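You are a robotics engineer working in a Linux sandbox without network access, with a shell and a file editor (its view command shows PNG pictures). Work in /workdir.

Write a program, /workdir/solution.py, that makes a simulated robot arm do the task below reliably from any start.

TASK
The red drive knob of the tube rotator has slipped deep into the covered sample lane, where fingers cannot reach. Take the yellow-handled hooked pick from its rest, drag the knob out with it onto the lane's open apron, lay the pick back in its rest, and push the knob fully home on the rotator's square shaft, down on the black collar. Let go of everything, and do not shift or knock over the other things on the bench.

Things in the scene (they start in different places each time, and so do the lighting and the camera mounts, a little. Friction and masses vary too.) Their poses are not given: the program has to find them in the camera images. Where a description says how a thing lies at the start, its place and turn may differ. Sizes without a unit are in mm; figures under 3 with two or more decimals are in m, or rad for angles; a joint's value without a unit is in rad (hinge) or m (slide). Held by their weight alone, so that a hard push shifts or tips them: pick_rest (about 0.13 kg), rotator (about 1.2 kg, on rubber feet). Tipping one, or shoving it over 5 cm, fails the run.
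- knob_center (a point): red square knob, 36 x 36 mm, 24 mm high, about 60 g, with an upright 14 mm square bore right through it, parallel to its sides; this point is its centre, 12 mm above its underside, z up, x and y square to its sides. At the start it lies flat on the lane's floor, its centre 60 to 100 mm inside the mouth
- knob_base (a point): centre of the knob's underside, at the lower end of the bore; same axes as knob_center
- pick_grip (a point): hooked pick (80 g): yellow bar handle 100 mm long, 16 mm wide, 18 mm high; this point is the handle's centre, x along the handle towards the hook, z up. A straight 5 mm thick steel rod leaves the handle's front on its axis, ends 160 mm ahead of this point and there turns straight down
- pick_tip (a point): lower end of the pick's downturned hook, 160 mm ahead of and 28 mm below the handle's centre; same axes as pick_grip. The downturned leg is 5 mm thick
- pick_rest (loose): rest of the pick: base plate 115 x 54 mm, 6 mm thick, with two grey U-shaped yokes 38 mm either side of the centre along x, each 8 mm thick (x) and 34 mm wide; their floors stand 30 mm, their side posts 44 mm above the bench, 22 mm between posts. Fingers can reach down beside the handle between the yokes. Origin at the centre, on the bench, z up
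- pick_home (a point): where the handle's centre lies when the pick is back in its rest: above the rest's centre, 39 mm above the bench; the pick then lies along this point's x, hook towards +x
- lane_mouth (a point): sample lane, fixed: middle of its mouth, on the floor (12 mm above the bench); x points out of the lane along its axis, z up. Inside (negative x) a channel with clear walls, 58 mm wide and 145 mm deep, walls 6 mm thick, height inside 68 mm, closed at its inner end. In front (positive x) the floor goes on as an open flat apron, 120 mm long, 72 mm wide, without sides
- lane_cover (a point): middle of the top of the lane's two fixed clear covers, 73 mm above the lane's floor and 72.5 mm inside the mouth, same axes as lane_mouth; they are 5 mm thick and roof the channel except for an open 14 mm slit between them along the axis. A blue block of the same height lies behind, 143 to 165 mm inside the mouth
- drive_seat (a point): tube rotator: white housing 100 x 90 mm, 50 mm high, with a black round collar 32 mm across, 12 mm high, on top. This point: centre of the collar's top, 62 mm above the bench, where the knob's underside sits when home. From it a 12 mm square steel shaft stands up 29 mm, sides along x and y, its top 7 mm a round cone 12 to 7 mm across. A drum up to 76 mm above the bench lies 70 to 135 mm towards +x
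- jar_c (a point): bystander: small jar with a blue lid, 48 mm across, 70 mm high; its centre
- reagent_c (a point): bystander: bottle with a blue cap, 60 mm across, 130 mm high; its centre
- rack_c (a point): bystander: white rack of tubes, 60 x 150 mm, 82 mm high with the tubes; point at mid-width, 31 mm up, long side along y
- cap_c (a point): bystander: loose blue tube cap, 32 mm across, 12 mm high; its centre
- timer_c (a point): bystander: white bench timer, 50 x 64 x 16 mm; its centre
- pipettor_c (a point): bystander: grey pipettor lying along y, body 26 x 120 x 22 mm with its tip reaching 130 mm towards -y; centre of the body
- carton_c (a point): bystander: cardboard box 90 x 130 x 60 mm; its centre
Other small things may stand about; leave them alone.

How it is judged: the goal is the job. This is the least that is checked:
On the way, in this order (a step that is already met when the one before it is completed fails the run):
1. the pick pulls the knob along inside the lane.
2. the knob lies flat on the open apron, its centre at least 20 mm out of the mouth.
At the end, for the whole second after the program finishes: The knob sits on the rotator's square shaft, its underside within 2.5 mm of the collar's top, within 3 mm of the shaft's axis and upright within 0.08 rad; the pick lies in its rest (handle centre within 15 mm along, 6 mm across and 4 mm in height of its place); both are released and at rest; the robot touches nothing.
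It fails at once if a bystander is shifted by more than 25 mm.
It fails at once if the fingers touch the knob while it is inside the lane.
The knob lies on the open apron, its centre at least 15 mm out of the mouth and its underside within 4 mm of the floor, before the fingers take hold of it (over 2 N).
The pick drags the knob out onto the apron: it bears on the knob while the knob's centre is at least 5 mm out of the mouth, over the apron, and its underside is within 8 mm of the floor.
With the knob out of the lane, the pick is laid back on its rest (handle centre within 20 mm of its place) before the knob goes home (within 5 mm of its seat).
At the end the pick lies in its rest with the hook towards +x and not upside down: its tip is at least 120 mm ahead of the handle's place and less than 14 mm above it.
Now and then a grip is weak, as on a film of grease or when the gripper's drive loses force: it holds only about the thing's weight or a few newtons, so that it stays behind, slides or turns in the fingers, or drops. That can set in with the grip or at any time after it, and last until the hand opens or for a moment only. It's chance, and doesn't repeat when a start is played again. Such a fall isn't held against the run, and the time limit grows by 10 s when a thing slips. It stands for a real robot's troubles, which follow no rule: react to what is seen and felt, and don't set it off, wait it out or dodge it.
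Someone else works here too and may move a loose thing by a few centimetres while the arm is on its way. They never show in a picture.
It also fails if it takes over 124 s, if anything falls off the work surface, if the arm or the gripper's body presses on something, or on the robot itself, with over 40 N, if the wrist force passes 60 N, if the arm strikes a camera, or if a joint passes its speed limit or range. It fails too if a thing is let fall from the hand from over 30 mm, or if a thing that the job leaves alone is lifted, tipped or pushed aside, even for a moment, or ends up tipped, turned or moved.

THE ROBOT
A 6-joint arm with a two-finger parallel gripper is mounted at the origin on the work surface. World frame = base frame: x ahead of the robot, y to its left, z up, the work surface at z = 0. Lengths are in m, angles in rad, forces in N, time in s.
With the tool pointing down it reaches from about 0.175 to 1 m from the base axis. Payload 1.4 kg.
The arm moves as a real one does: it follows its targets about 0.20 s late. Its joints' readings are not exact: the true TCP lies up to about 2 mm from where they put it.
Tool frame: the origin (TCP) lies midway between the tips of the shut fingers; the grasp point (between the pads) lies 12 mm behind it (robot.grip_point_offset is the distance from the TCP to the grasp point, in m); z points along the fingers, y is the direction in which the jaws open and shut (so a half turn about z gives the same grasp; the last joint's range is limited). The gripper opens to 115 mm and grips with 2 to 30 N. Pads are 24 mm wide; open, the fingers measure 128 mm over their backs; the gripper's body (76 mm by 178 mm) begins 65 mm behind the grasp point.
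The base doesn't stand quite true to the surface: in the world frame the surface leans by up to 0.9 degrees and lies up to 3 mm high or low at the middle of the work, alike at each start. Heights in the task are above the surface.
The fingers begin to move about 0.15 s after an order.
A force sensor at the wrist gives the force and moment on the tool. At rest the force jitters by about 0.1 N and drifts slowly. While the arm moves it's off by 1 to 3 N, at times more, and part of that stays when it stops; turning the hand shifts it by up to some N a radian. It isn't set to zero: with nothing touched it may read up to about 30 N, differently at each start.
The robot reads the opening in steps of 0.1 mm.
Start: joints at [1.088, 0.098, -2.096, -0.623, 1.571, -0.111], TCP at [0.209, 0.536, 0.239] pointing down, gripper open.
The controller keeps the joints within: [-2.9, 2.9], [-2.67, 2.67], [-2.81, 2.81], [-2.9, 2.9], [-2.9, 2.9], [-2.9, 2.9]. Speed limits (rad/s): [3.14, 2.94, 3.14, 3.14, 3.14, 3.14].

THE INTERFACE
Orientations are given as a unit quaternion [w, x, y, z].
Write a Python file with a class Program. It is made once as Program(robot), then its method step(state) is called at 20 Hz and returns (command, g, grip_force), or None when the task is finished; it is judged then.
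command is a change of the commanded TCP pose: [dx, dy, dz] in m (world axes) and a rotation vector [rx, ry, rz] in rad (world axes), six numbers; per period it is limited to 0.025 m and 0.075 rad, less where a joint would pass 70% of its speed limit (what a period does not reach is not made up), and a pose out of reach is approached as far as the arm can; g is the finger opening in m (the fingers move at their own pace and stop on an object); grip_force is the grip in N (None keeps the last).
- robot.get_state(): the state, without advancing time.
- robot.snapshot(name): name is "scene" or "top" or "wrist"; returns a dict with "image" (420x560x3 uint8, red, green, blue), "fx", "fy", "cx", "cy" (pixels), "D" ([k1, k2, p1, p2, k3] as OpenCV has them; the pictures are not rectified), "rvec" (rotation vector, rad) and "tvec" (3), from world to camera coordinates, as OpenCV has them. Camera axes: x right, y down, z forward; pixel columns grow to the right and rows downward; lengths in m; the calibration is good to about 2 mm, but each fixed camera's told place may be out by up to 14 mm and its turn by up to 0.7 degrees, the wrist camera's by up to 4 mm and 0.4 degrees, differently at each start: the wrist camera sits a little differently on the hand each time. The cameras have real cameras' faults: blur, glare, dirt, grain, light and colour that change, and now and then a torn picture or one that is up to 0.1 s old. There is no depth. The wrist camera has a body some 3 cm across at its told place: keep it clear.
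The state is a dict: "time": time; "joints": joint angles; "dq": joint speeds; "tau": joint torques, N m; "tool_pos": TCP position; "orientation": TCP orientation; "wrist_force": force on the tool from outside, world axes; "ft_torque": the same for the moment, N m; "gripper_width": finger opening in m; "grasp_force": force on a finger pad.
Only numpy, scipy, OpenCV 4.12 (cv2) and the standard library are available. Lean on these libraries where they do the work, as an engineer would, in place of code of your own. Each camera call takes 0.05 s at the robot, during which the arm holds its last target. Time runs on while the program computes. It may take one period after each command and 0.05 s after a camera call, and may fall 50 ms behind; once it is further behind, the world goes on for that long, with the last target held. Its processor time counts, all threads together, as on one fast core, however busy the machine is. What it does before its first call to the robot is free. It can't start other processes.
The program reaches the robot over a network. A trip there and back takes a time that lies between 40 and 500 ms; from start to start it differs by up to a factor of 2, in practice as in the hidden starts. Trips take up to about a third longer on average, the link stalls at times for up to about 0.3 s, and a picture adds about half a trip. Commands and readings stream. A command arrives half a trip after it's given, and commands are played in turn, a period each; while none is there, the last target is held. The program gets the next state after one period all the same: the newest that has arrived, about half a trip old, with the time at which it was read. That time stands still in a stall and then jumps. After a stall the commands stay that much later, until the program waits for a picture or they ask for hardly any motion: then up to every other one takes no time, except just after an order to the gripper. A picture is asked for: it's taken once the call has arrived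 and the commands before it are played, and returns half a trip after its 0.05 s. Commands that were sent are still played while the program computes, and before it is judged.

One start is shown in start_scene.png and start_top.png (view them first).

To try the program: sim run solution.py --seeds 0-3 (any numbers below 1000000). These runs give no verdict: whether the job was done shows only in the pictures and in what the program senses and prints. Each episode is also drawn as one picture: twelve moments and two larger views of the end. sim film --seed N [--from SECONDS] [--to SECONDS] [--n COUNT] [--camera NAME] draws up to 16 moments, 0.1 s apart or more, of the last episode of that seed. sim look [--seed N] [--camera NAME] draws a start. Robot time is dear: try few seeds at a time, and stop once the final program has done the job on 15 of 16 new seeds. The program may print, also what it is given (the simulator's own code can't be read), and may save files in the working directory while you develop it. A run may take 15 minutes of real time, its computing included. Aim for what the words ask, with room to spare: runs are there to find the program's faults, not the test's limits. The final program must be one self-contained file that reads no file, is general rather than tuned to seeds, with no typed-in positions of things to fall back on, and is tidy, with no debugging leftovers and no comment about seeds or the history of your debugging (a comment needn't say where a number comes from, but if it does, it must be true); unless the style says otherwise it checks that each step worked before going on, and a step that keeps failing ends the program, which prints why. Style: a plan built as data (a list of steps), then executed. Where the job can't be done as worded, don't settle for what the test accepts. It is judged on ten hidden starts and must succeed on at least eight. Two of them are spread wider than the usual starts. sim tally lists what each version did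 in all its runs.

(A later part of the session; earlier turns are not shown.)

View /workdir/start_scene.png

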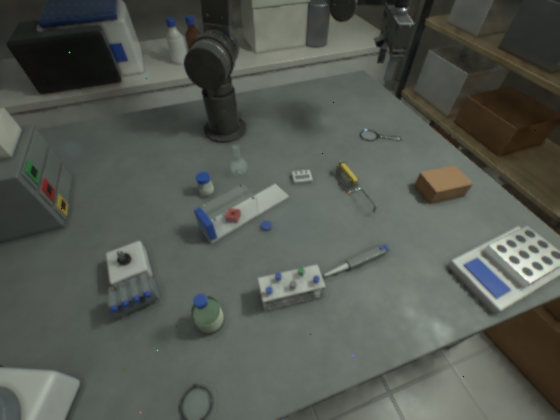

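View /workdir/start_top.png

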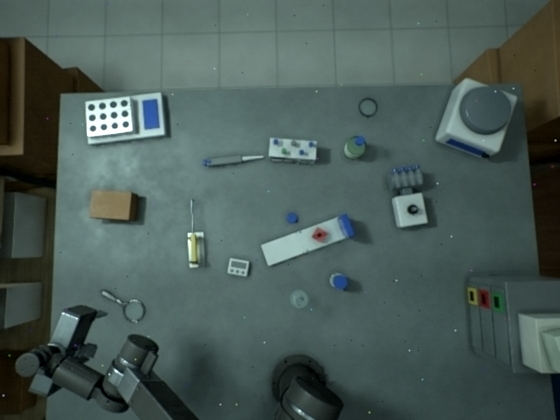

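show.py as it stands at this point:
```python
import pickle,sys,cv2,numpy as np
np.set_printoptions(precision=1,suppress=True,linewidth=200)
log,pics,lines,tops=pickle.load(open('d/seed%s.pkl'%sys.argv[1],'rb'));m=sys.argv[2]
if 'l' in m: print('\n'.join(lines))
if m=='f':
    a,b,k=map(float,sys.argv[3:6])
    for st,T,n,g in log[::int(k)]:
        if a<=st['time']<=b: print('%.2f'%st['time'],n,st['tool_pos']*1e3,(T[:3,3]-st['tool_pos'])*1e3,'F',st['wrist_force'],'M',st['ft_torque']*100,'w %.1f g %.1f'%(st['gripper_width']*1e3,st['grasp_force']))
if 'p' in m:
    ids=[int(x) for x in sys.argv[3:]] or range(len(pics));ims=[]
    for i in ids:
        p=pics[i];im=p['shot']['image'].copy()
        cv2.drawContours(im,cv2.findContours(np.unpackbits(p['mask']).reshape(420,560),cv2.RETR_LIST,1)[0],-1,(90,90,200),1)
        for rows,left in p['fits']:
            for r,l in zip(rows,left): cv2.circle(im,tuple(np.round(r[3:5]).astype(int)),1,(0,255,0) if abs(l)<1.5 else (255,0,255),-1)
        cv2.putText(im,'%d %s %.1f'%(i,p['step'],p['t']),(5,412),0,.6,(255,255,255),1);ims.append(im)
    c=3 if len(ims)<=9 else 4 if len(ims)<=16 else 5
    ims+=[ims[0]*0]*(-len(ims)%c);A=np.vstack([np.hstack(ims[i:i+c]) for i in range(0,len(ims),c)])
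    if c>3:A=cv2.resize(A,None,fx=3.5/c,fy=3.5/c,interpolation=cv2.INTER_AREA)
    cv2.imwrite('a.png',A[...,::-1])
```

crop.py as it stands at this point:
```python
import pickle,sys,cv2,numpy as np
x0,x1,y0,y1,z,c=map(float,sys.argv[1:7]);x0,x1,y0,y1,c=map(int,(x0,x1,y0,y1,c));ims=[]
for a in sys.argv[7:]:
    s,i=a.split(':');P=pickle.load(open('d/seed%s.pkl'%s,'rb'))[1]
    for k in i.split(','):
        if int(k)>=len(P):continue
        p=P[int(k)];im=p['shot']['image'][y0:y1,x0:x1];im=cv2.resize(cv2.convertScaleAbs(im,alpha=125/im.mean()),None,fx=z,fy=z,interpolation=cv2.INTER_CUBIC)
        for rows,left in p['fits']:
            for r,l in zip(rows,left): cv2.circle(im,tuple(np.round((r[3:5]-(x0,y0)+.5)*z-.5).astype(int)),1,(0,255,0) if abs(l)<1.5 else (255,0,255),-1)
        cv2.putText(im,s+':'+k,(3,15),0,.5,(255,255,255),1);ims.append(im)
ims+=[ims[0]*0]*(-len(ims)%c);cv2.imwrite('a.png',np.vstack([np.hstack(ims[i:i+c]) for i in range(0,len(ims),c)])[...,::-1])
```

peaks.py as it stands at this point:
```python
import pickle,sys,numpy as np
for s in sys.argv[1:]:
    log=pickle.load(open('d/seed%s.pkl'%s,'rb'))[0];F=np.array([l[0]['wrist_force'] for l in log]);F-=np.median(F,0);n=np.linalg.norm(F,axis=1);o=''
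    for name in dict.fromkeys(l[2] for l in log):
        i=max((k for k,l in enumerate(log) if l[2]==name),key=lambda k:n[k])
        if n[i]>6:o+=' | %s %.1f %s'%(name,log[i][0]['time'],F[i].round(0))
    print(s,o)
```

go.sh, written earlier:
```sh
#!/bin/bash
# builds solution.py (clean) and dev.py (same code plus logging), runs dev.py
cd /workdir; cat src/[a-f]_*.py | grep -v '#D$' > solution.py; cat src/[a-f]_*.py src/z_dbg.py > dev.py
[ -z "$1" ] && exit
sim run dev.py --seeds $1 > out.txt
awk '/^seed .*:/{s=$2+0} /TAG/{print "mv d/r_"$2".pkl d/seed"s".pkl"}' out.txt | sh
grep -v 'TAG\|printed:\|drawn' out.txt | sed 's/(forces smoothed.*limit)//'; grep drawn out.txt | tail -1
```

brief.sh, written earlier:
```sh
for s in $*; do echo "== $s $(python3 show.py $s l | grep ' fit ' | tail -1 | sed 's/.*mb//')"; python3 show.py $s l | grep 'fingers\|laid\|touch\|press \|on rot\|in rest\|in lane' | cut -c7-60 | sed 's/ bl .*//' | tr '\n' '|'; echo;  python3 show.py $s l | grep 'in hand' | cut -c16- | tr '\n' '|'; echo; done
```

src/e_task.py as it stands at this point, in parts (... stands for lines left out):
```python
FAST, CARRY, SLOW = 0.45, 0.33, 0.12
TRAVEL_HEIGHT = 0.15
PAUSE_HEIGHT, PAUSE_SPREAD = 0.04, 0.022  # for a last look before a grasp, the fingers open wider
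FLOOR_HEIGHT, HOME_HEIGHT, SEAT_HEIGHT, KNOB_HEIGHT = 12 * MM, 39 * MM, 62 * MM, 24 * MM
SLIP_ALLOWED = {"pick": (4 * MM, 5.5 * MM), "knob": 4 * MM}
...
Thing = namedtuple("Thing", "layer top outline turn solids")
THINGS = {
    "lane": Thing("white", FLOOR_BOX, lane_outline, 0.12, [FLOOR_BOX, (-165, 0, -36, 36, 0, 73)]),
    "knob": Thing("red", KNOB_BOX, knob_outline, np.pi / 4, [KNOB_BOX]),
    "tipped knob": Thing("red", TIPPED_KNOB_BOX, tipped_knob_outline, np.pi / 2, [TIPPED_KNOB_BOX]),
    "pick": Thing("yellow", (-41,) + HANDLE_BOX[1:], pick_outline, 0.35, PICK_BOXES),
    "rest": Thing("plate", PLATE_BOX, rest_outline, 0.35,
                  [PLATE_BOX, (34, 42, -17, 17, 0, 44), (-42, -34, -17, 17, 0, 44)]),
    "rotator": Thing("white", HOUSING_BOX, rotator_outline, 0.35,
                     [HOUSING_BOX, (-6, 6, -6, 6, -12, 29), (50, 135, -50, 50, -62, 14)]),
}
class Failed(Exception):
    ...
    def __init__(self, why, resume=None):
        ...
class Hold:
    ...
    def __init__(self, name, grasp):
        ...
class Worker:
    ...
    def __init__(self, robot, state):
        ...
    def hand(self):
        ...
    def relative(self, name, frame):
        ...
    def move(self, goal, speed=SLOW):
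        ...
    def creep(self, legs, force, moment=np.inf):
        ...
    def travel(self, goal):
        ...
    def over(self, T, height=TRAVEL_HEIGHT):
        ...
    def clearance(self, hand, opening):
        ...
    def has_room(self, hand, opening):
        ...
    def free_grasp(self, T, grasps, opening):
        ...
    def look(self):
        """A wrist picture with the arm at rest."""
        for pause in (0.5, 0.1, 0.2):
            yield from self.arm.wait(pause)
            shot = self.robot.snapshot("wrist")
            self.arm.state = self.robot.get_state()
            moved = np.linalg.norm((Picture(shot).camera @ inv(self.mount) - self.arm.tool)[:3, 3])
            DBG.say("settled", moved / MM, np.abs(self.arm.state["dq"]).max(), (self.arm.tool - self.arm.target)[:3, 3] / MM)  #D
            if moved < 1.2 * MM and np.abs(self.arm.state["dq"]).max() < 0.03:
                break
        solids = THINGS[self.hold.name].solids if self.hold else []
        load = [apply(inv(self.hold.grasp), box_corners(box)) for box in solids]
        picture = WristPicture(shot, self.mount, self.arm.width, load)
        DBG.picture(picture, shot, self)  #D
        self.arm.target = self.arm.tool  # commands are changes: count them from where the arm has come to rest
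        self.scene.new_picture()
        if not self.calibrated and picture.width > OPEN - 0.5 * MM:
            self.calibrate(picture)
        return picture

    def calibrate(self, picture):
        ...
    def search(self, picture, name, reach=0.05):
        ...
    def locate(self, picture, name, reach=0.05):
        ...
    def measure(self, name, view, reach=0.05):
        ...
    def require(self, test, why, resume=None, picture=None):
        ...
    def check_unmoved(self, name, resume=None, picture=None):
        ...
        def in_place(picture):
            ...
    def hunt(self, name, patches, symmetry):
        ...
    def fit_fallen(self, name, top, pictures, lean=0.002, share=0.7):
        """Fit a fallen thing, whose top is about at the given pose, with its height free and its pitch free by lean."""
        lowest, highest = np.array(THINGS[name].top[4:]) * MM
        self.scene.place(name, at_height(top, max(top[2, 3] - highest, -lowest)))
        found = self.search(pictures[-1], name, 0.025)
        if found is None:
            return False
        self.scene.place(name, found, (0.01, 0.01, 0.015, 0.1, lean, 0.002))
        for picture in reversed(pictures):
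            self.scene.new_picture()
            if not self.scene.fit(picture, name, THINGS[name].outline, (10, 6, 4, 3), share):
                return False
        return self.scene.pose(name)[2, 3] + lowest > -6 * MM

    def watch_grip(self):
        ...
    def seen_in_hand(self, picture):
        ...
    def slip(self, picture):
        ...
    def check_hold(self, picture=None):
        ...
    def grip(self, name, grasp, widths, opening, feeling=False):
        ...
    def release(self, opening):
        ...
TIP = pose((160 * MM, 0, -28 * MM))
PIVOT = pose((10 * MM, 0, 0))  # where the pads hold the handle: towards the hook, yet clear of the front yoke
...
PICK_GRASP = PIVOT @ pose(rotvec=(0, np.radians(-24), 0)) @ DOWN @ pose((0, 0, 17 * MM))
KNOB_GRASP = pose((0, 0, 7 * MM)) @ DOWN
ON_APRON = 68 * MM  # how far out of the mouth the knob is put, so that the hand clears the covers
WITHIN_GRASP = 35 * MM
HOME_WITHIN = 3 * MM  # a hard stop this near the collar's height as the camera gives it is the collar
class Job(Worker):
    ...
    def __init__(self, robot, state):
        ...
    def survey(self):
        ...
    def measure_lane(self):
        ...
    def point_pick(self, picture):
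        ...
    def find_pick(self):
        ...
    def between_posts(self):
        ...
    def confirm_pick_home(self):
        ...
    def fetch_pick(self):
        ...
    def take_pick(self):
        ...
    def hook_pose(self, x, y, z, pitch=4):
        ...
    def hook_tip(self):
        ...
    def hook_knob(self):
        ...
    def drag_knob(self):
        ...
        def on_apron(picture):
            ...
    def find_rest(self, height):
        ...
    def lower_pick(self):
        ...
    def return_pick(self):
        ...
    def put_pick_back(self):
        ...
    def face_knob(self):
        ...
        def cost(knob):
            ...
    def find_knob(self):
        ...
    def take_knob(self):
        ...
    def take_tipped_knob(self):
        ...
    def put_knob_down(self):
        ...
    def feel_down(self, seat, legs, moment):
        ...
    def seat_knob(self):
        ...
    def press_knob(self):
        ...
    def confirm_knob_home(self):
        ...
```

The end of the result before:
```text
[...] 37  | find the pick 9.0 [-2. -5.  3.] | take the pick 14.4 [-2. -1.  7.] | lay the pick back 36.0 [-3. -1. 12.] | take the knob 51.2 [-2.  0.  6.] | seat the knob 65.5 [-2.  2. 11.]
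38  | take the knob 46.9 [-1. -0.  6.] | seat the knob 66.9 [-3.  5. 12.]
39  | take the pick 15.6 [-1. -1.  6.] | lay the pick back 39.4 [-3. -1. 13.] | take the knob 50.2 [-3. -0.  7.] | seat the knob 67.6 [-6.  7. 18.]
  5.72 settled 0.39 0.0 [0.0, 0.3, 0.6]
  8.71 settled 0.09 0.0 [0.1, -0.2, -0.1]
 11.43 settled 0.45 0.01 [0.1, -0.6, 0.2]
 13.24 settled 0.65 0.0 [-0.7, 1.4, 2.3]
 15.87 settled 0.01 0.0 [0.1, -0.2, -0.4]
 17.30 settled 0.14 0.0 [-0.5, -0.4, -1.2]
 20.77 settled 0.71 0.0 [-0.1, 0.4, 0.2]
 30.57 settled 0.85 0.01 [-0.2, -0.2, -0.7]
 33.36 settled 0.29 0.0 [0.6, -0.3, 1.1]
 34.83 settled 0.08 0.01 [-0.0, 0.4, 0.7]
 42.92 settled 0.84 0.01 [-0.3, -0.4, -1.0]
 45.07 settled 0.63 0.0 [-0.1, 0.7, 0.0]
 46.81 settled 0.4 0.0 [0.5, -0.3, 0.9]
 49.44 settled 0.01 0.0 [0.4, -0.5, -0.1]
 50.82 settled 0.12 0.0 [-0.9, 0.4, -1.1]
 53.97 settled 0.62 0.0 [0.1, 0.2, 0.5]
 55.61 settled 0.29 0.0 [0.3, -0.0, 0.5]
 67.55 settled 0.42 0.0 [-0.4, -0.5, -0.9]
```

```bash
cd /workdir; python3 show.py 38 l | grep 'rotator' | cut -c1-100; python3 - <<'E'
s=open('src/e_task.py').read()
a=s.index("        self.arm.target = self.arm.tool ");b=s.index("        self.scene.new_picture()\n        if not self.cal")
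s=s[:a]+"        self.arm.reckon()\n"+s[b:]
open('src/e_task.py','w').write(s)
s=open('src/d_arm.py').read()
s=s.replace('''    def wait(''','''    def reckon(self):
        """At rest, draw the summed commands towards the pose read; a small gap is mostly friction, and passes."""
        shift, turn = (self.tool - self.target)[:3, 3], rotvec_of(inv(self.target) @ self.tool)
        share = 1 if np.linalg.norm(shift) > 3.5 * MM or np.linalg.norm(turn) > 0.015 else 0.25
        self.target = pose(share * shift) @ self.target @ pose(rotvec=share * turn)

    def wait(''');open('src/d_arm.py','w').write(s)
E
python3 crop.py 60 400 100 400 1.5 3 38:15,16,17;./go.sh 40-43; sh brief.sh $(seq 40 43); python3 peaks.py $(seq 40 43); python3 show.py 40 l | grep settled
```

View /workdir/a.png

```text
  0.00 survey rotator [417.6, -482.3] 0.7
 50.67 search rotator 0.87 [-10.9, -43.1] -2.51
 50.67   fit rotator 57/64 0.4 [415.7, -527.3, 62.0, 11.3, -0.0, -0.0] bl [-0.1, 0.7] mb [-1.7, -0.3
 51.91 search rotator 0.94 [0.0, -1.5] 0.0
 51.91   fit rotator 63/76 0.36 [415.8, -529.2, 62.0, 11.2, -0.1, -0.0] bl [0.5, 0.4] mb [-1.9, -0.1
 53.57 search rotator 0.7 [1.3, -31.5] 5.01
 54.44 search rotator 0.7 [1.3, -31.5] 5.01
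 54.44 FAILED the rotator seems to have been moved
 56.18 search rotator 0.94 [0.0, -0.0] 0.0
 56.18   fit rotator 65/76 0.39 [416.1, -529.4, 62.0, 11.1, -0.2, 0.0] bl [0.6, 0.5] mb [-1.9, 0.1, 
 69.17 search rotator 0.94 [0.0, 0.0] -0.0
 69.17   fit rotator 71/78 0.48 [416.5, -528.9, 62.0, 11.2, -0.2, -0.0] bl [0.6, -2.8] mb [-1.9, 0.1
 69.17 knob on rotator [-1.1, -0.5, -0.0]
seed 40: ran (72.07 s, 1.27 s of it while the program computed)
  peaks : {'wrist_N': 18.18, 'joint_speed': 0.41}
    Done: the knob is home on the shaft and the pick lies in its rest.
seed 41: ran (71.42 s, 1.24 s of it while the program computed)
  peaks : {'wrist_N': 15.53, 'joint_speed': 0.57}; upsets: ['rotator was moved 15 mm at 6.9 s']
    33.3 s, lay the pick back: the pick has shifted in the fingers
    Done: the knob is home on the shaft and the pick lies in its rest.
seed 42: ran (67.55 s, 1.3 s of it while the program computed)
  peaks : {'wrist_N': 15.59, 'joint_speed': 0.61}
    Done: the knob is home on the shaft and the pick lies in its rest.
seed 43: ran (75.43 s, 1.34 s of it while the program computed)
  peaks : {'wrist_N': 12.83, 'joint_speed': 0.56}
    49.4 s, take the knob: the grip on the knob is weak
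    Done: the knob is home on the shaft and the pick lies in its rest.
4 run
seed 43 drawn, picture: /workdir/pics/film_65_43.png
== 40  [1.0, 1.6, -2.7, 0.4, 2.9, 0.4, 0.3, 4.1, -13.5]
   fit fingers 10/10 0.13 | knob in lane -73.31 2.21| laid at [0.4, 0.2, 2.3]| pick in rest [1.3, 1.3] 0.4| knob in lane 67.21 0.26 -0.04| seat touch none 17.0| seat touch [-0.3, 0.3, 4.4, 1.1, 1.3, -0.1] 2.34| knob on rotator [1.2, -0.7, 0.0]|
[-0.9, -2.0] [-1.0, -4.2]|[-0.9, -2.0] [-1.1, -6.0]|[-0.9, -2.0] [-1.1, -6.1]|[-0.9, -2.0] [-1.0, -4.6]|[1.9] [1.7]|[1.9] [0.5]|[1.9] [0.6]|
== 41  [-1.1, 1.4, 3.1, -2.7, -0.9, -0.3, 0.3, 0.1, -8.5]
   fit fingers 10/10 0.07 | knob in lane -66.31 -0.23| FAILED the pick has shifted in the fingers| laid at [0.2, 0.1, 8.0]| pick in rest [-0.7, 0.3] -0.11| knob in lane 65.77 1.07 0.02| seat touch none 17.0| seat touch [-0.4, 0.8, 4.3, 2.0, 1.6, 0.0] -1.1| knob on rotator [0.5, -1.3, -0.0]|
[-0.8, -0.8] [-0.8, -2.0]|[-0.8, -0.8] [-2.9, -5.6]|[-0.8, -0.8] [-2.9, -5.7]|[-0.8, -0.8] [-2.7, -6.7]|[-0.8, -0.8] [-2.7, -6.7]|[-0.8, -0.8] [-2.7, -6.7]|[1.1] [1.0]|[1.1] [0.3]|[1.1] [0.4]|
== 42  [0.4, 1.1, 0.0, -2.7, -0.7, -0.5, 0.9, -2.1, -11.3]
   fit fingers 10/10 0.04 | knob in lane -96.65 3.53| laid at [0.4, 0.1, 0.7]| pick in rest [1.5, -0.1] 0.37| knob in lane 65.75 0.46 -0.0| seat touch none 17.0| seat touch [-1.0, 0.6, 4.3, 0.9, 1.0, -0.1] -2.52| knob on rotator [0.1, -0.9, 0.0]|
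[-1.6, -1.8] [-1.7, -2.2]|[-1.6, -1.8] [-1.9, -1.1]|[-1.6, -1.8] [-1.9, -1.1]|[-1.6, -1.8] [-1.8, -2.2]|[-0.6] [-0.3]|[-0.6] [-0.3]|[-0.6] [-0.3]|
== 43  [-0.7, 4.0, 1.8, -2.9, -3.3, -1.7, 0.7, 1.7, -6.2]
   fit fingers 10/10 0.06 | knob in lane -77.18 -2.24| laid at [0.1, 0.1, 1.0]| pick in rest [2.0, -0.2] 0.24| knob in lane 66.99 0.04 0.03| knob in lane 66.99 -0.29 0.03| seat touch none 17.0| seat touch [-1.3, 0.8, 5.6, 1.2, 1.7, -0.1] -0.53| knob on rotator [0.6, -0.8, -0.0]|
[-1.2, -1.1] [-1.1, -2.8]|[-1.2, -1.1] [-1.2, -4.5]|[-1.2, -1.1] [-1.2, -4.5]|[-1.2, -1.1] [-1.3, -3.7]|[1.3] [1.2]|[1.3] [0.1]|[1.3] [0.3]|
40  | lay the pick back 40.0 [-2. -1. 12.] | take the knob 50.4 [-1.  0.  6.] | seat the knob 67.7 [-5.  5. 18.]
41  | take the pick 15.7 [-1. -1.  7.] | put a slipped pick back 42.3 [-2. -2.  9.] | seat the knob 67.4 [-5.  5. 14.]
42  | take the pick 15.3 [-1. -1.  7.] | lay the pick back 38.5 [-2. -1. 16.] | take the knob 47.8 [-2. -0.  6.] | seat the knob 63.3 [-5.  4. 13.]
43  | take the pick 15.2 [-1. -0.  6.] | lay the pick back 38.9 [-2. -1. 14.] | take the knob 56.4 [-2.  0.  6.] | seat the knob 71.0 [-2.  1. 12.]
  5.41 settled 0.57 0.0 [-0.1, 0.4, 0.7]
  8.23 settled 0.11 0.0 [0.1, 0.0, 0.3]
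 10.82 settled 0.42 0.0 [0.3, -0.4, 0.3]
 12.26 settled 0.5 0.0 [-0.0, 0.0, 0.3]
 13.91 settled 0.59 0.0 [0.3, 0.4, 1.2]
 16.48 settled 0.01 0.0 [0.4, 0.5, 0.5]
 17.83 settled 0.06 0.0 [-0.1, -0.1, -0.3]
 21.15 settled 1.06 0.0 [-0.4, 0.1, -0.3]
 30.87 settled 0.36 0.0 [-0.4, 0.1, -1.4]
 33.64 settled 0.31 0.0 [0.4, -0.2, 0.8]
 35.23 settled 0.23 0.0 [-0.2, -0.3, 0.1]
 42.61 settled 1.1 0.0 [-0.2, -0.2, -0.3]
 45.30 settled 0.53 0.0 [-0.2, 0.2, 0.1]
 46.92 settled 0.55 0.0 [0.3, 0.1, 0.4]
 49.77 settled 0.02 0.0 [0.6, -0.0, 0.5]
 51.15 settled 0.04 0.0 [-0.2, -0.2, -0.2]
 55.70 settled 0.34 0.0 [0.0, 0.1, -0.2]
 57.02 settled 0.53 0.0 [-0.2, -0.1, -0.3]
 58.70 settled 0.59 0.0 [0.0, -0.0, -0.0]
 69.97 settled 0.3 0.0 [-0.3, -0.4, -0.3]
```

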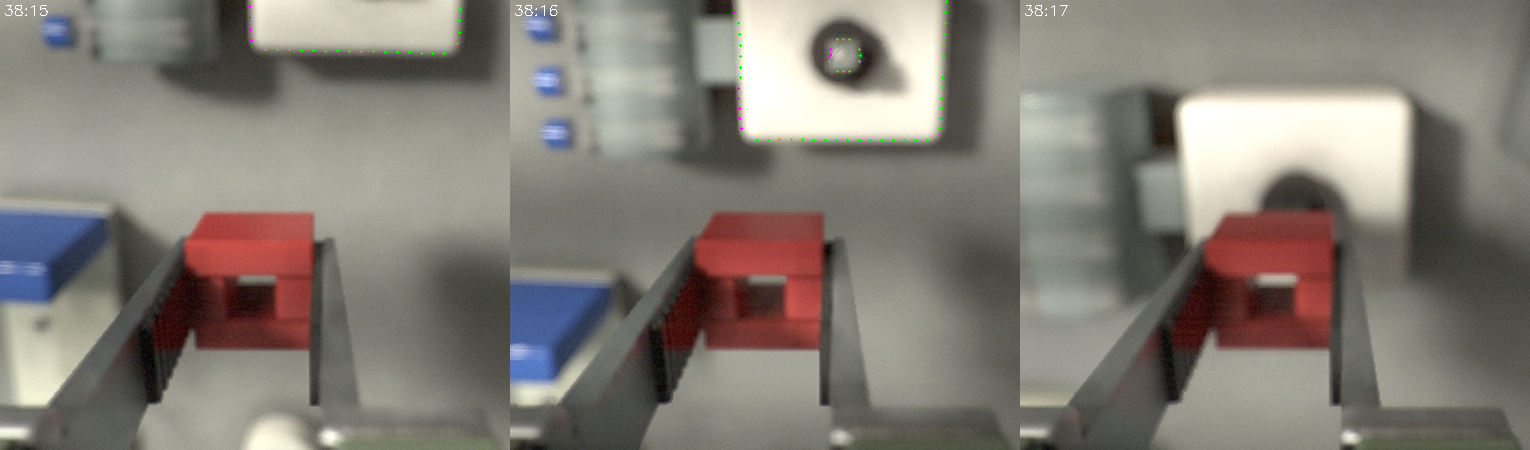

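```bash
cd /workdir && ./go.sh && wc -l solution.py && grep -n -i -E "DBG|#D|seed|debug" solution.py; awk 'length>120' solution.py | wc -l; python3 -m pyflakes solution.py 2>&1 | head; sed -n 1,520p solution.py
```

```bash
cd /workdir && sed -n 521,900p solution.py
```

```bash
cd /workdir && sed -n 901,1300p solution.py
```

```text
1271 solution.py
0
"""Drag the knob out of the sample lane with the hooked pick, lay the pick back, and seat the knob on its shaft.

The fixed cameras give rough places. Exact poses come from outlines fitted to wrist pictures taken from straight
above each thing; the same fits calibrate the camera's mount and the bench's lean. The steps are listed in PLAN.
Lengths are in m, except in boxes, rectangles and edges, which are in mm.
"""
from collections import Counter, namedtuple

import cv2
import numpy as np
from scipy.spatial.transform import Rotation

cv2.setNumThreads(1)

DT = 0.05
MM = 1e-3
UP = np.array([0.0, 0.0, 1.0])


# ---------------------------------------------------------------- poses (4 x 4 matrices)

def pose(position=(0, 0, 0), rotvec=(0, 0, 0)):
    T = np.eye(4)
    T[:3, :3] = cv2.Rodrigues(np.array(rotvec, float))[0]
    T[:3, 3] = position
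    return T


def flat(x, y, z, yaw=0.0):
    return pose((x, y, z), (0, 0, yaw))


def inv(T):
    return np.linalg.inv(T)


def apply(T, points):
    return np.asarray(points, float) @ T[:3, :3].T + T[:3, 3]


def rotvec_of(T):
    return Rotation.from_matrix(T[:3, :3]).as_rotvec()


def yaw_of(T):
    return np.arctan2(T[1, 0], T[0, 0])


def wrap(angle, period=2 * np.pi):
    return (angle + period / 2) % period - period / 2


def raised(T, height):
    return pose(UP * height) @ T


def at_height(T, z):
    return raised(T, z - T[2, 3])


def distance_across(A, B):
    return np.linalg.norm((A - B)[:2, 3])


def spun(T, yaw):
    return T @ flat(0, 0, 0, yaw)


DOWN = pose(rotvec=(np.pi, 0, 0))


# ---------------------------------------------------------------- pictures

class Picture:
    """A snapshot with its camera model."""

    def __init__(self, shot):
        self.image = shot["image"]
        self.K = np.array([[shot["fx"], 0, shot["cx"]], [0, shot["fy"], shot["cy"]], [0, 0, 1]])
        self.D = np.array(shot["D"], float)
        self.camera = inv(pose(shot["tvec"], shot["rvec"]))

    def project(self, points, camera=None):
        """Pixels of world points; cv2.projectPoints would also spend time on a Jacobian."""
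        camera = self.camera if camera is None else camera
        p = (np.asarray(points) - camera[:3, 3]) @ camera[:3, :3]
        depth = np.maximum(p[..., 2], 1e-3)
        x, y = p[..., 0] / depth, p[..., 1] / depth
        k1, k2, p1, p2, k3 = self.D
        r2 = np.minimum(x * x + y * y, 1.5)
        radial = 1 + r2 * (k1 + r2 * (k2 + r2 * k3))
        u = x * radial + 2 * p1 * x * y + p2 * (r2 + 2 * x * x)
        v = y * radial + 2 * p2 * x * y + p1 * (r2 + 2 * y * y)
        return np.stack([self.K[0, 0] * u + self.K[0, 2], self.K[1, 1] * v + self.K[1, 2]], -1)


# ---------------------------------------------------------------- rough places from a wide view

def patch(layer, inside, *around):
    """A rectangle (x0, x1, y0, y1 in mm) that stands out in a layer from the rectangles around it."""
    return layer, inside, around


def band(layer, x0, x1, half_width, gap, flank):
    """A patch along x that stands out from a flank on either side."""
    near, far = half_width + gap, half_width + gap + flank
    return patch(layer, (x0, x1, -half_width, half_width), (x0, x1, near, far), (x0, x1, -far, -near))


LANE_PATCHES = [band("white", 5, 115, 30, 10, 12), band("white", -50, 5, 26, 30, 12),
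                patch("white", (100, 117, -30, 30), (124, 138, -30, 30)),
                patch("red", (-115, -45, -18, 18), (0, 100, -18, 18)),
                patch("blue", (-168, -146, -30, 30), (-110, -60, -30, 30))]
HANDLE_PATCHES = [band("yellow", x, x + 24, 6, 9, 9) for x in (-48, -24, 0, 24)]
KNOB_PATCHES = [patch("red", (-12, 12, -12, 12), side) for side in
                ((27, 39, -15, 15), (-39, -27, -15, 15), (-15, 15, 27, 39), (-15, 15, -39, -27))]
ROTATOR_PATCHES = [patch("white", (-42, 42, 24 * s, 42 * s), (-42, 42, 48 * s, 66 * s)) for s in (-1, 1)]
ROTATOR_PATCHES += [patch("white", (28 * s, 47 * s, -38, 38), (53 * s, 71 * s, -38, 38)) for s in (-1, 1)]
ROTATOR_PATCHES += [patch("white", (-40, 40, -38, 38), (-12, 12, -12, 12))] * 2


class BenchMap:
    """A picture as brightness and colour contrast to the bench, searched for patterns of patches."""

    CELL = 3 * MM
    REACH = 0.95

    def __init__(self, picture):
        self.picture = picture
        image = cv2.medianBlur(picture.image, 3)
        small = cv2.medianBlur(cv2.resize(image, None, fx=0.25, fy=0.25, interpolation=cv2.INTER_AREA), 25)
        bench = cv2.resize(small, image.shape[1::-1])
        r, g, b = cv2.split(np.log((image + np.float32(8)) / (bench + np.float32(8))))
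        self.layers = {
            "white": np.clip(np.minimum(np.minimum(r, g), b), -0.5, 0.5),
            "red": np.clip(r - g - np.abs(g - b), 0, 0.4),
            "yellow": np.clip(g - b - np.maximum(np.abs(r - g) - 0.2, 0) * 2, 0, 0.4),
            "blue": np.clip(b - np.maximum(r, g), 0, 0.4),
        }

    def find(self, patches, height, symmetry=1, centre=(0.45, 0.0), radius=0.62):
        """Pose at the given height where the geometric mean of the patches' contrasts is highest, and that mean."""
        pad = int(max(np.abs([inside, *around]).max() for _, inside, around in patches) * MM / self.CELL) + 2
        n = int(radius / self.CELL)
        axis = np.arange(-n - pad, n + pad + 1) * self.CELL
        grid = np.stack(np.broadcast_arrays(axis[None] + centre[0], axis[:, None] + centre[1], height), -1)
        pixels = np.float32(self.picture.project(grid))
        pixels[np.linalg.norm(grid[..., :2], axis=-1) > self.REACH] = -1
        plans = {layer: cv2.remap(self.layers[layer], pixels, None, cv2.INTER_LINEAR) for layer, _, _ in patches}

        def mean(plan, rectangle):
            (x0, x1), (y0, y1) = np.sort(np.rint(np.reshape(rectangle, (2, 2)) * MM / self.CELL).astype(int))
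            means = cv2.blur(plan, (x1 - x0 + 1, y1 - y0 + 1), anchor=(0, 0))
            return means[pad + y0:, pad + x0:][:2 * n + 1, :2 * n + 1]

        best = (-1.0, None)
        for yaw in np.radians(np.arange(-180 / symmetry, 180 / symmetry, 6)):
            spin = cv2.getRotationMatrix2D((n + pad, n + pad), np.degrees(yaw), 1)
            turned = {layer: cv2.warpAffine(plan, spin, plan.shape) for layer, plan in plans.items()}
            product = np.float32(1)
            for layer, inside, around in patches:
                contrast = mean(turned[layer], inside) - np.max([mean(turned[layer], r) for r in around], 0)
                product = product * np.maximum(contrast, 0)
            _, score, _, (i, j) = cv2.minMaxLoc(product)
            if score > best[0]:
                best = (score, flat(*centre, height, yaw) @ flat((i - n) * self.CELL, (j - n) * self.CELL, 0))
        return best[1], best[0] ** (1 / len(patches))


# ---------------------------------------------------------------- exact poses from the wrist camera

def box_corners(box):
    return np.array([(x, y, z) for x in box[0:2] for y in box[2:4] for z in box[4:6]]) * MM


def box_outline(box, eye):
    """Edges of a box (x0, x1, y0, y1, z0, z1 in mm) on its outline as seen from eye: (start, end, inside)."""
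    limits = np.reshape(box, (3, 2)) * MM
    faces_eye = np.stack([eye < limits[:, 0], eye > limits[:, 1]], 1)
    edges = []
    for along, a, b in ((0, 1, 2), (1, 0, 2), (2, 0, 1)):
        for i, j in np.ndindex(2, 2):
            if faces_eye[a, i] != faces_eye[b, j]:
                ends = np.empty((2, 3))
                ends[:, along], ends[:, a], ends[:, b] = limits[along], limits[a, i], limits[b, j]
                edges.append((*ends, limits.mean(1)))
    return edges


def edge(start, end, inside):
    return tuple(np.array([start, end, inside]) * MM)


KNOB_BOX = (-18, 18, -18, 18, 0, 24)
TIPPED_KNOB_BOX = (-12, 12, -18, 18, 0, 36)
HANDLE_BOX = (-50, 50, -8, 8, -9, 9)
PICK_BOXES = (HANDLE_BOX, (50, 163, -3, 3, -3, 3), (157, 163, -3, 3, -28, 0))
PLATE_BOX = (-57.5, 57.5, -27, 27, 0, 6)
FLOOR_BOX = (-143, 120, -36, 36, -12, 0)
HOUSING_BOX = (-48, 48, -43, 43, -62, -12)  # less its rounded edges
SHAFT_BOX = (-6, 6, -6, 6, 0, 22)


# An outline gives, for an eye in the thing's frame, the edges to look for in each layer of the picture.

def knob_outline(eye):
    return {"red": box_outline(KNOB_BOX, eye)}


def tipped_knob_outline(eye):
    return {"red": box_outline(TIPPED_KNOB_BOX, eye)}


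def pick_outline(eye):
    """The handle without its rear end, where a black band runs round it."""
    return {"yellow": [e for e in box_outline((-38,) + HANDLE_BOX[1:], eye) if max(e[0][0], e[1][0]) > 0]}


def rest_outline(eye):
    return {"plate": box_outline(PLATE_BOX, UP)}


def lane_outline(eye):
    floor = [edge((120, -36, 0), (120, 36, 0), (0, 0, 0))]
    block = [edge((-165, -36, 73), (-165, 36, 73), (-154, 0, 73))]
    for y in (-36, 36):
        floor += [edge((x0, y, 0), (x1, y, 0), (0, 0, 0)) for x0, x1 in ((10, 65), (65, 120))]
        block.append(edge((-165, y, 73), (-143, y, 73), (-154, 0, 73)))
    return {"white": floor, "blue": block}


def rotator_outline(eye):
    """The housing's top, and the bright shaft against the black collar; only for a view from above."""
    return {"white": box_outline(HOUSING_BOX, UP), "shaft": box_outline(SHAFT_BOX, UP)}


def finger_outline(width):
    y = width / 2 / MM
    return lambda eye: {"pads": [edge((-7, s * y, -3), (7, s * y, -3), (0, s * y, -20)) for s in (-1, 1)]}


class WristPicture(Picture):
    """A wrist picture split into colour layers, with a mask of what the hand and its load hide."""

    WEAKEST_EDGE = 0.007

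    def __init__(self, shot, mount, width, load=()):
        super().__init__(shot)
        self.tool = self.camera @ inv(mount)
        self.width = width
        smooth = cv2.GaussianBlur(self.image + np.float32(15), (0, 0), 1.2)
        r, g, b = cv2.split(smooth / np.median(smooth[:340:8, ::8], (0, 1)))
        grey = (r + g + b) / 3
        self.layers = {"red": r - g, "yellow": g - b, "blue": b - r, "white": grey, "shaft": grey,
                       "plate": cv2.log(grey), "pads": -cv2.log(grey)}
        y = width / 2 / MM
        hand = [box_corners((-38, 14, -89, 89, -80, -77))]
        for s in (-1, 1):
            hand.append(np.vstack([box_corners((-11, 11, s * y, s * (y + 6), 0, 0)),
                                   box_corners((-14, 14, s * y, s * (y + 10), -77, -77))]))
            hand.append(box_corners((-18, 18, s * (y + 4), s * (y + 45), -72, -70)))
        self.mask = self.cover(hand, 7) | self.cover(load, 9)

    def cover(self, bodies, margin):
        mask = np.zeros(self.image.shape[:2], np.uint8)
        for corners in bodies:
            cv2.fillConvexPoly(mask, cv2.convexHull(np.int32(self.project(apply(self.tool, corners)))), 1)
        return cv2.dilate(mask, np.ones((2 * margin + 1,) * 2, np.uint8))

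    def sample(self, layer, pixels):
        return cv2.remap(self.layers[layer], np.float32(pixels), None, cv2.INTER_LINEAR,
                         borderMode=cv2.BORDER_REPLICATE)

    @staticmethod
    def hidden(mask, pixels):
        return cv2.remap(mask, np.float32(pixels), None, cv2.INTER_NEAREST, borderValue=1) > 0

    def along_side(self, slope, seen, side):
        """Evidence for a rising and for a falling edge along a side; a hidden side counts as a faint edge."""
        total = cv2.blur(seen * slope / (np.abs(slope) + 4 * self.WEAKEST_EDGE), side)
        hidden = 1 - cv2.blur(np.float32(seen), side)
        return [(sign * total + 0.04 * hidden) / (1 - 0.75 * hidden) for sign in (1, -1)]

    def find_top(self, camera, layer, guess, box, reach, turn):
        """Search the plane of a box's top, within reach and turn of the guessed pose, for its rectangle."""
        cell = 1.5 * MM
        centre = np.array([box[0] + box[1], box[2] + box[3], 2 * box[5]]) * MM / 2
        a, b = (int(round((box[i + 1] - box[i]) * MM / 2 / cell)) for i in (0, 2))
        n = int(reach / cell)
        xs, ys = np.arange(-n - a, n + a + 1) * cell, np.arange(-n - b, n + b + 1) * cell
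        grid = np.stack(np.broadcast_arrays(xs[None], ys[:, None], 0), -1) + centre
        best = (-np.inf, None)
        for yaw in np.linspace(-turn, turn, 2 * int(turn * a / 1.5) + 3):
            turned = guess @ flat(0, 0, 0, yaw)
            pixels = self.project(grid, inv(turned) @ camera)
            plan, seen = self.sample(layer, pixels), ~self.hidden(self.mask, pixels)
            gy, gx = (self.along_side(slope, seen, side)
                      for slope, side in zip(np.gradient(plan), ((2 * a - 1, 1), (1, 2 * b - 1))))
            m = 2 * n + 1
            sides = np.array([gx[0][b:b + m, :m], gx[1][b:b + m, -m:], gy[0][:m, a:a + m], gy[1][-m:, a:a + m]])
            evidence = np.sqrt(np.maximum(sides, 0)).mean(0)
            _, score, _, (i, j) = cv2.minMaxLoc(evidence)
            if score > best[0]:
                best = (score, turned @ flat((i - n) * cell, (j - n) * cell, 0))
        return best[1], best[0]

    def edge_shift(self, camera, layer, line, direction, reach):
        """How far along direction an edge (start, end, inside) lies from its place; infinite if it is not seen."""
        start, end, inside = line
        shifts = np.arange(-reach, reach, 0.25 * MM)
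        points = np.linspace(start, end, 24) + shifts[:, None, None] * np.array(direction)
        outward = np.sign((start - inside) @ direction)
        fall = -outward * np.gradient(self.sample(layer, self.project(points, camera)).mean(1))
        weights = np.maximum(fall - 0.6 * fall.max(), 0) * (np.abs(shifts - shifts[fall.argmax()]) < 8 * MM)
        return weights @ shifts / weights.sum() if fall[weights > 0].sum() > 0.08 else np.inf

    def find_edges(self, camera, outline, bloom, reach, mask):
        """Look across each edge of the outline, seen from camera (in the thing's frame), for the picture's edge.

        Returns rows of (point on the thing, pixel found, normal, weight, layer) and the number of points in view.
        """
        rows, in_view = [np.empty((0, 9))], 0
        steps = np.arange(-reach - 1, reach + 2)
        for number, (layer, edges) in enumerate(outline(camera[:3, 3]).items()):
            for start, end, inside in edges:
                p0, p1, inner = self.project([start, end, inside], camera)
                length = np.linalg.norm(p1 - p0)
                if length < 3:
                    continue
                tangent = (p1 - p0) / length
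                normal = np.array([tangent[1], -tangent[0]])
                normal *= np.sign(normal @ (p0 - inner))
                count = int(np.clip(length / 5, 2, 16))
                trim = min(8 / length, 0.3)
                points = start + np.linspace(trim, 1 - trim, count)[:, None] * (end - start)
                pixels = self.project(points, camera) + bloom[number] * normal
                across = pixels[:, None] + steps[:, None] * normal
                profile = sum(self.sample(layer, across + t * tangent) for t in (-2, 0, 2)) / 3
                fall = -np.gradient(profile, axis=1)
                peaks = (fall[:, 1:-1] >= fall[:, :-2]) & (fall[:, 1:-1] > fall[:, 2:])
                merit = peaks * np.sqrt(np.maximum(fall[:, 1:-1], 0)) * np.exp(-0.5 * (steps[1:-1] / reach) ** 2)
                if layer == "pads":  # a pad has darker edges within its outline: take the outermost
                    merit = peaks * (fall[:, 1:-1] > 3 * self.WEAKEST_EDGE) * (steps[1:-1] + reach + 1)
                k = merit.argmax(1) + 1
                before, peak, after = (fall[np.arange(count), k + d] for d in (-1, 0, 1))
                offset = steps[k] + 0.5 * (after - before) / np.maximum(2 * peak - before - after, 1e-9)
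                visible = ~self.hidden(mask, pixels[:, None] + np.array([[-3], [3]]) * normal).any(1)
                found = visible & (merit.max(1) > 0) & (peak > self.WEAKEST_EDGE)
                shared = np.tile([*normal, min(length / 30, 1) / count, number], (count, 1))
                in_view += visible.sum()
                rows.append(np.c_[points, pixels + offset[:, None] * normal, shared][found])
        return np.vstack(rows), in_view


class Scene:
    """One Gaussian belief about the camera's mount, the bench's lean and the poses of the things.

    A pose is (x, y, z, yaw, pitch, roll) in the bench's frame.
    "arm" is the error of the arm's reading in one picture, and "bloom"
    the pixels by which blur and rounded edges grow or shrink an outline in each of its layers.
    """

    SIZES = {"mount": 6, "bench": 3, "arm": 6, "bloom": 2,
             "lane": 6, "knob": 6, "tipped knob": 6, "pick": 6, "rest": 6, "rotator": 6}
    USUAL_BLOOM = {"lane": (-0.2, -1.7), "knob": -1.1, "tipped knob": -1.1, "pick": -0.7}
    EDGE_NOISE = 0.5
    LYING = (0.02, 0.02, 0.0003, 0.2, 0.003, 0.003)

    def __init__(self):
        ends = np.cumsum(list(self.SIZES.values()))
        self.index = {name: np.arange(end - size, end) for (name, size), end in zip(self.SIZES.items(), ends)}
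        self.mean, self.covariance = np.zeros(ends[-1]), np.eye(ends[-1])
        self.reset("mount", 0, [0.0025] * 3 + [0.004] * 3)
        self.reset("bench", 0, [0.003, 0.01, 0.01])

    def reset(self, name, mean, sigma):
        i = self.index[name]
        self.mean[i] = mean
        self.covariance[i, :] = self.covariance[:, i] = 0
        self.covariance[i, i] = np.square(sigma)

    def place(self, name, T, sigma=LYING):
        self.reset(name, np.r_[T[:3, 3], Rotation.from_matrix(T[:3, :3]).as_euler("ZYX")], sigma)

    def pose(self, name, mean=None):
        x, y, z, yaw, pitch, roll = (self.mean if mean is None else mean)[self.index[name]]
        return flat(x, y, z, yaw) @ pose(rotvec=(0, pitch, 0)) @ pose(rotvec=(roll, 0, 0))

    def bench(self, mean=None):
        """The bench's frame in the world; its height is counted half a metre ahead of the base."""
        z, rx, ry = (self.mean if mean is None else mean)[self.index["bench"]]
        return pose((0, 0, z + 0.5 * ry), (rx, ry, 0))

    def camera(self, picture, name=None, mean=None):
        """The camera's pose in the frame of the named thing, or of the bench."""
        mean = self.mean if mean is None else mean
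        camera = picture.camera @ pose(*mean[self.index["mount"]].reshape(2, 3))
        if name == "fingers":
            camera = inv(picture.tool) @ camera
        else:
            camera = inv(self.bench(mean)) @ camera @ pose(*mean[self.index["arm"]].reshape(2, 3))
        return inv(self.pose(name, mean)) @ camera if name in self.index else camera

    def new_picture(self):
        self.reset("arm", 0, [0.0004] * 3 + [0.001] * 3)

    def fit(self, picture, name, outline, reaches=(7, 4, 3), share=0.55):
        """Iterated Kalman update with the outline's edges, kept only if enough of them agree."""
        self.reset("bloom", self.USUAL_BLOOM.get(name, 0), 0.3 if name == "fingers" else 0.8)
        parts = ["mount"] if name == "fingers" else ["mount", "bench", "arm", name]
        mask = np.zeros_like(picture.mask) if name == "fingers" else picture.mask
        free = np.concatenate([self.index[p] for p in parts + ["bloom"]])
        prior, mean = inv(self.covariance), self.mean.copy()
        nudges = 1e-6 * np.eye(len(mean))

        def misfit(x, rows):
            pixels = picture.project(rows[:, :3], self.camera(picture, name, x))
            return ((pixels - rows[:, 3:5]) * rows[:, 5:7]).sum(1) + x[self.index["bloom"]][rows[:, 8].astype(int)]

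        for reach in reaches:
            camera = self.camera(picture, name, mean)
            rows, in_view = picture.find_edges(camera, outline, mean[self.index["bloom"]], reach, mask)
            if len(rows) < 6:
                return False
            error = misfit(mean, rows)
            J = np.zeros((len(rows), len(mean)))
            for i in free:
                J[:, i] = (misfit(mean + nudges[i], rows) - error) / 1e-6
            left = error
            for scale in (reach, reach / 2, 1.5, 1, 1):
                weight = rows[:, 7] / self.EDGE_NOISE ** 2 / (1 + (left / scale) ** 2)
                information = prior + (J.T * weight) @ J
                change = np.linalg.solve(information, prior @ (self.mean - mean) - J.T @ (weight * error))
                left = error + J @ change
            mean += change
        plausible = (np.abs(mean - self.mean)[self.index["bloom"]].max() < 3
                     and np.abs(mean[self.index["mount"][:3]]).max() < (5 if name == "fingers" else 7) * MM)
        if np.sum(np.abs(left) < 2) < share * in_view or not plausible:
            return False
        self.mean, self.covariance = mean, inv(information)
        return True


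# ---------------------------------------------------------------- the arm

OPEN = 0.115
FIRM_GRIP, LIGHT_GRIP = 30.0, 12.0


class Arm:
    """Motions in the world frame, as generators that yield one command a period."""

    TURN_SPEED = 1.35
    LAG = 0.5  # about the time from a command until its effect is read

    def __init__(self, state, watch):
        self.state, self.watch = state, watch
        self.target = self.tool
        self.opening, self.grip_force = OPEN, FIRM_GRIP

    @property
    def tool(self):
        turn = Rotation.from_quat(np.roll(self.state["orientation"], -1))
        return pose(self.state["tool_pos"], turn.as_rotvec())

    @property
    def width(self):
        return self.state["gripper_width"]

    @staticmethod
    def wrist_turn(T):
        """The hand's yaw relative to the direction of the arm: about what the last joint has to give."""
        return wrap(yaw_of(T) - np.arctan2(T[1, 3], T[0, 3]))

    def send(self, T):
        command = np.r_[T[:3, 3] - self.target[:3, 3], rotvec_of(T @ inv(self.target))]
        self.target = T
        yield command, self.opening, self.grip_force
        self.watch()

    def reckon(self):
        """At rest, draw the summed commands towards the pose read; a small gap is mostly friction, and passes."""
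        shift, turn = (self.tool - self.target)[:3, 3], rotvec_of(inv(self.target) @ self.tool)
        share = 1 if np.linalg.norm(shift) > 3.5 * MM or np.linalg.norm(turn) > 0.015 else 0.25
        self.target = pose(share * shift) @ self.target @ pose(rotvec=share * turn)

    def wait(self, seconds):
        for _ in range(round(seconds / DT)):
            yield from self.send(self.target)

    def move(self, goal, speed):
        """Straight line with soft ends; the hand turns the way that keeps the last joint in its range."""
        start = self.target
        shift = goal[:3, 3] - start[:3, 3]
        yaw0, yaw1 = (self.wrist_turn(T) + np.arctan2(T[1, 3], T[0, 3]) for T in (start, goal))
        lean = rotvec_of(inv(flat(0, 0, 0, yaw1 - yaw0) @ start) @ goal)
        length, angle = np.linalg.norm(shift), np.hypot(yaw1 - yaw0, np.linalg.norm(lean))
        angle = max(angle, 1.3 * np.linalg.norm(lean), 0.8 * abs(self.wrist_turn(goal) - self.wrist_turn(start)))
        duration = max(np.pi / 2 * length / speed, np.pi / 2 * angle / self.TURN_SPEED, 2 * np.sqrt(length), 0.15)
        for phase in np.linspace(0, np.pi, int(np.ceil(duration / DT)) + 1)[1:]:
            share = (1 - np.cos(phase)) / 2
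            T = flat(0, 0, 0, share * (yaw1 - yaw0)) @ start @ pose(rotvec=share * lean)
            T[:3, 3] = start[:3, 3] + share * shift
            yield from self.send(T)

    def settle(self):
        """Wait until the readings show the arm at rest near its target."""
        yield from self.wait(self.LAG - 2 * DT)
        for _ in range(20):
            near = np.linalg.norm(self.state["tool_pos"] - self.target[:3, 3]) < 2 * MM
            if near and np.abs(self.state["dq"]).max() < 0.015:
                return
            yield from self.wait(DT)

    def feel(self, periods=3):
        """Mean force and moment at the wrist."""
        readings = []
        for _ in range(periods):
            yield from self.wait(DT)
            readings.append(self.wrench)
```

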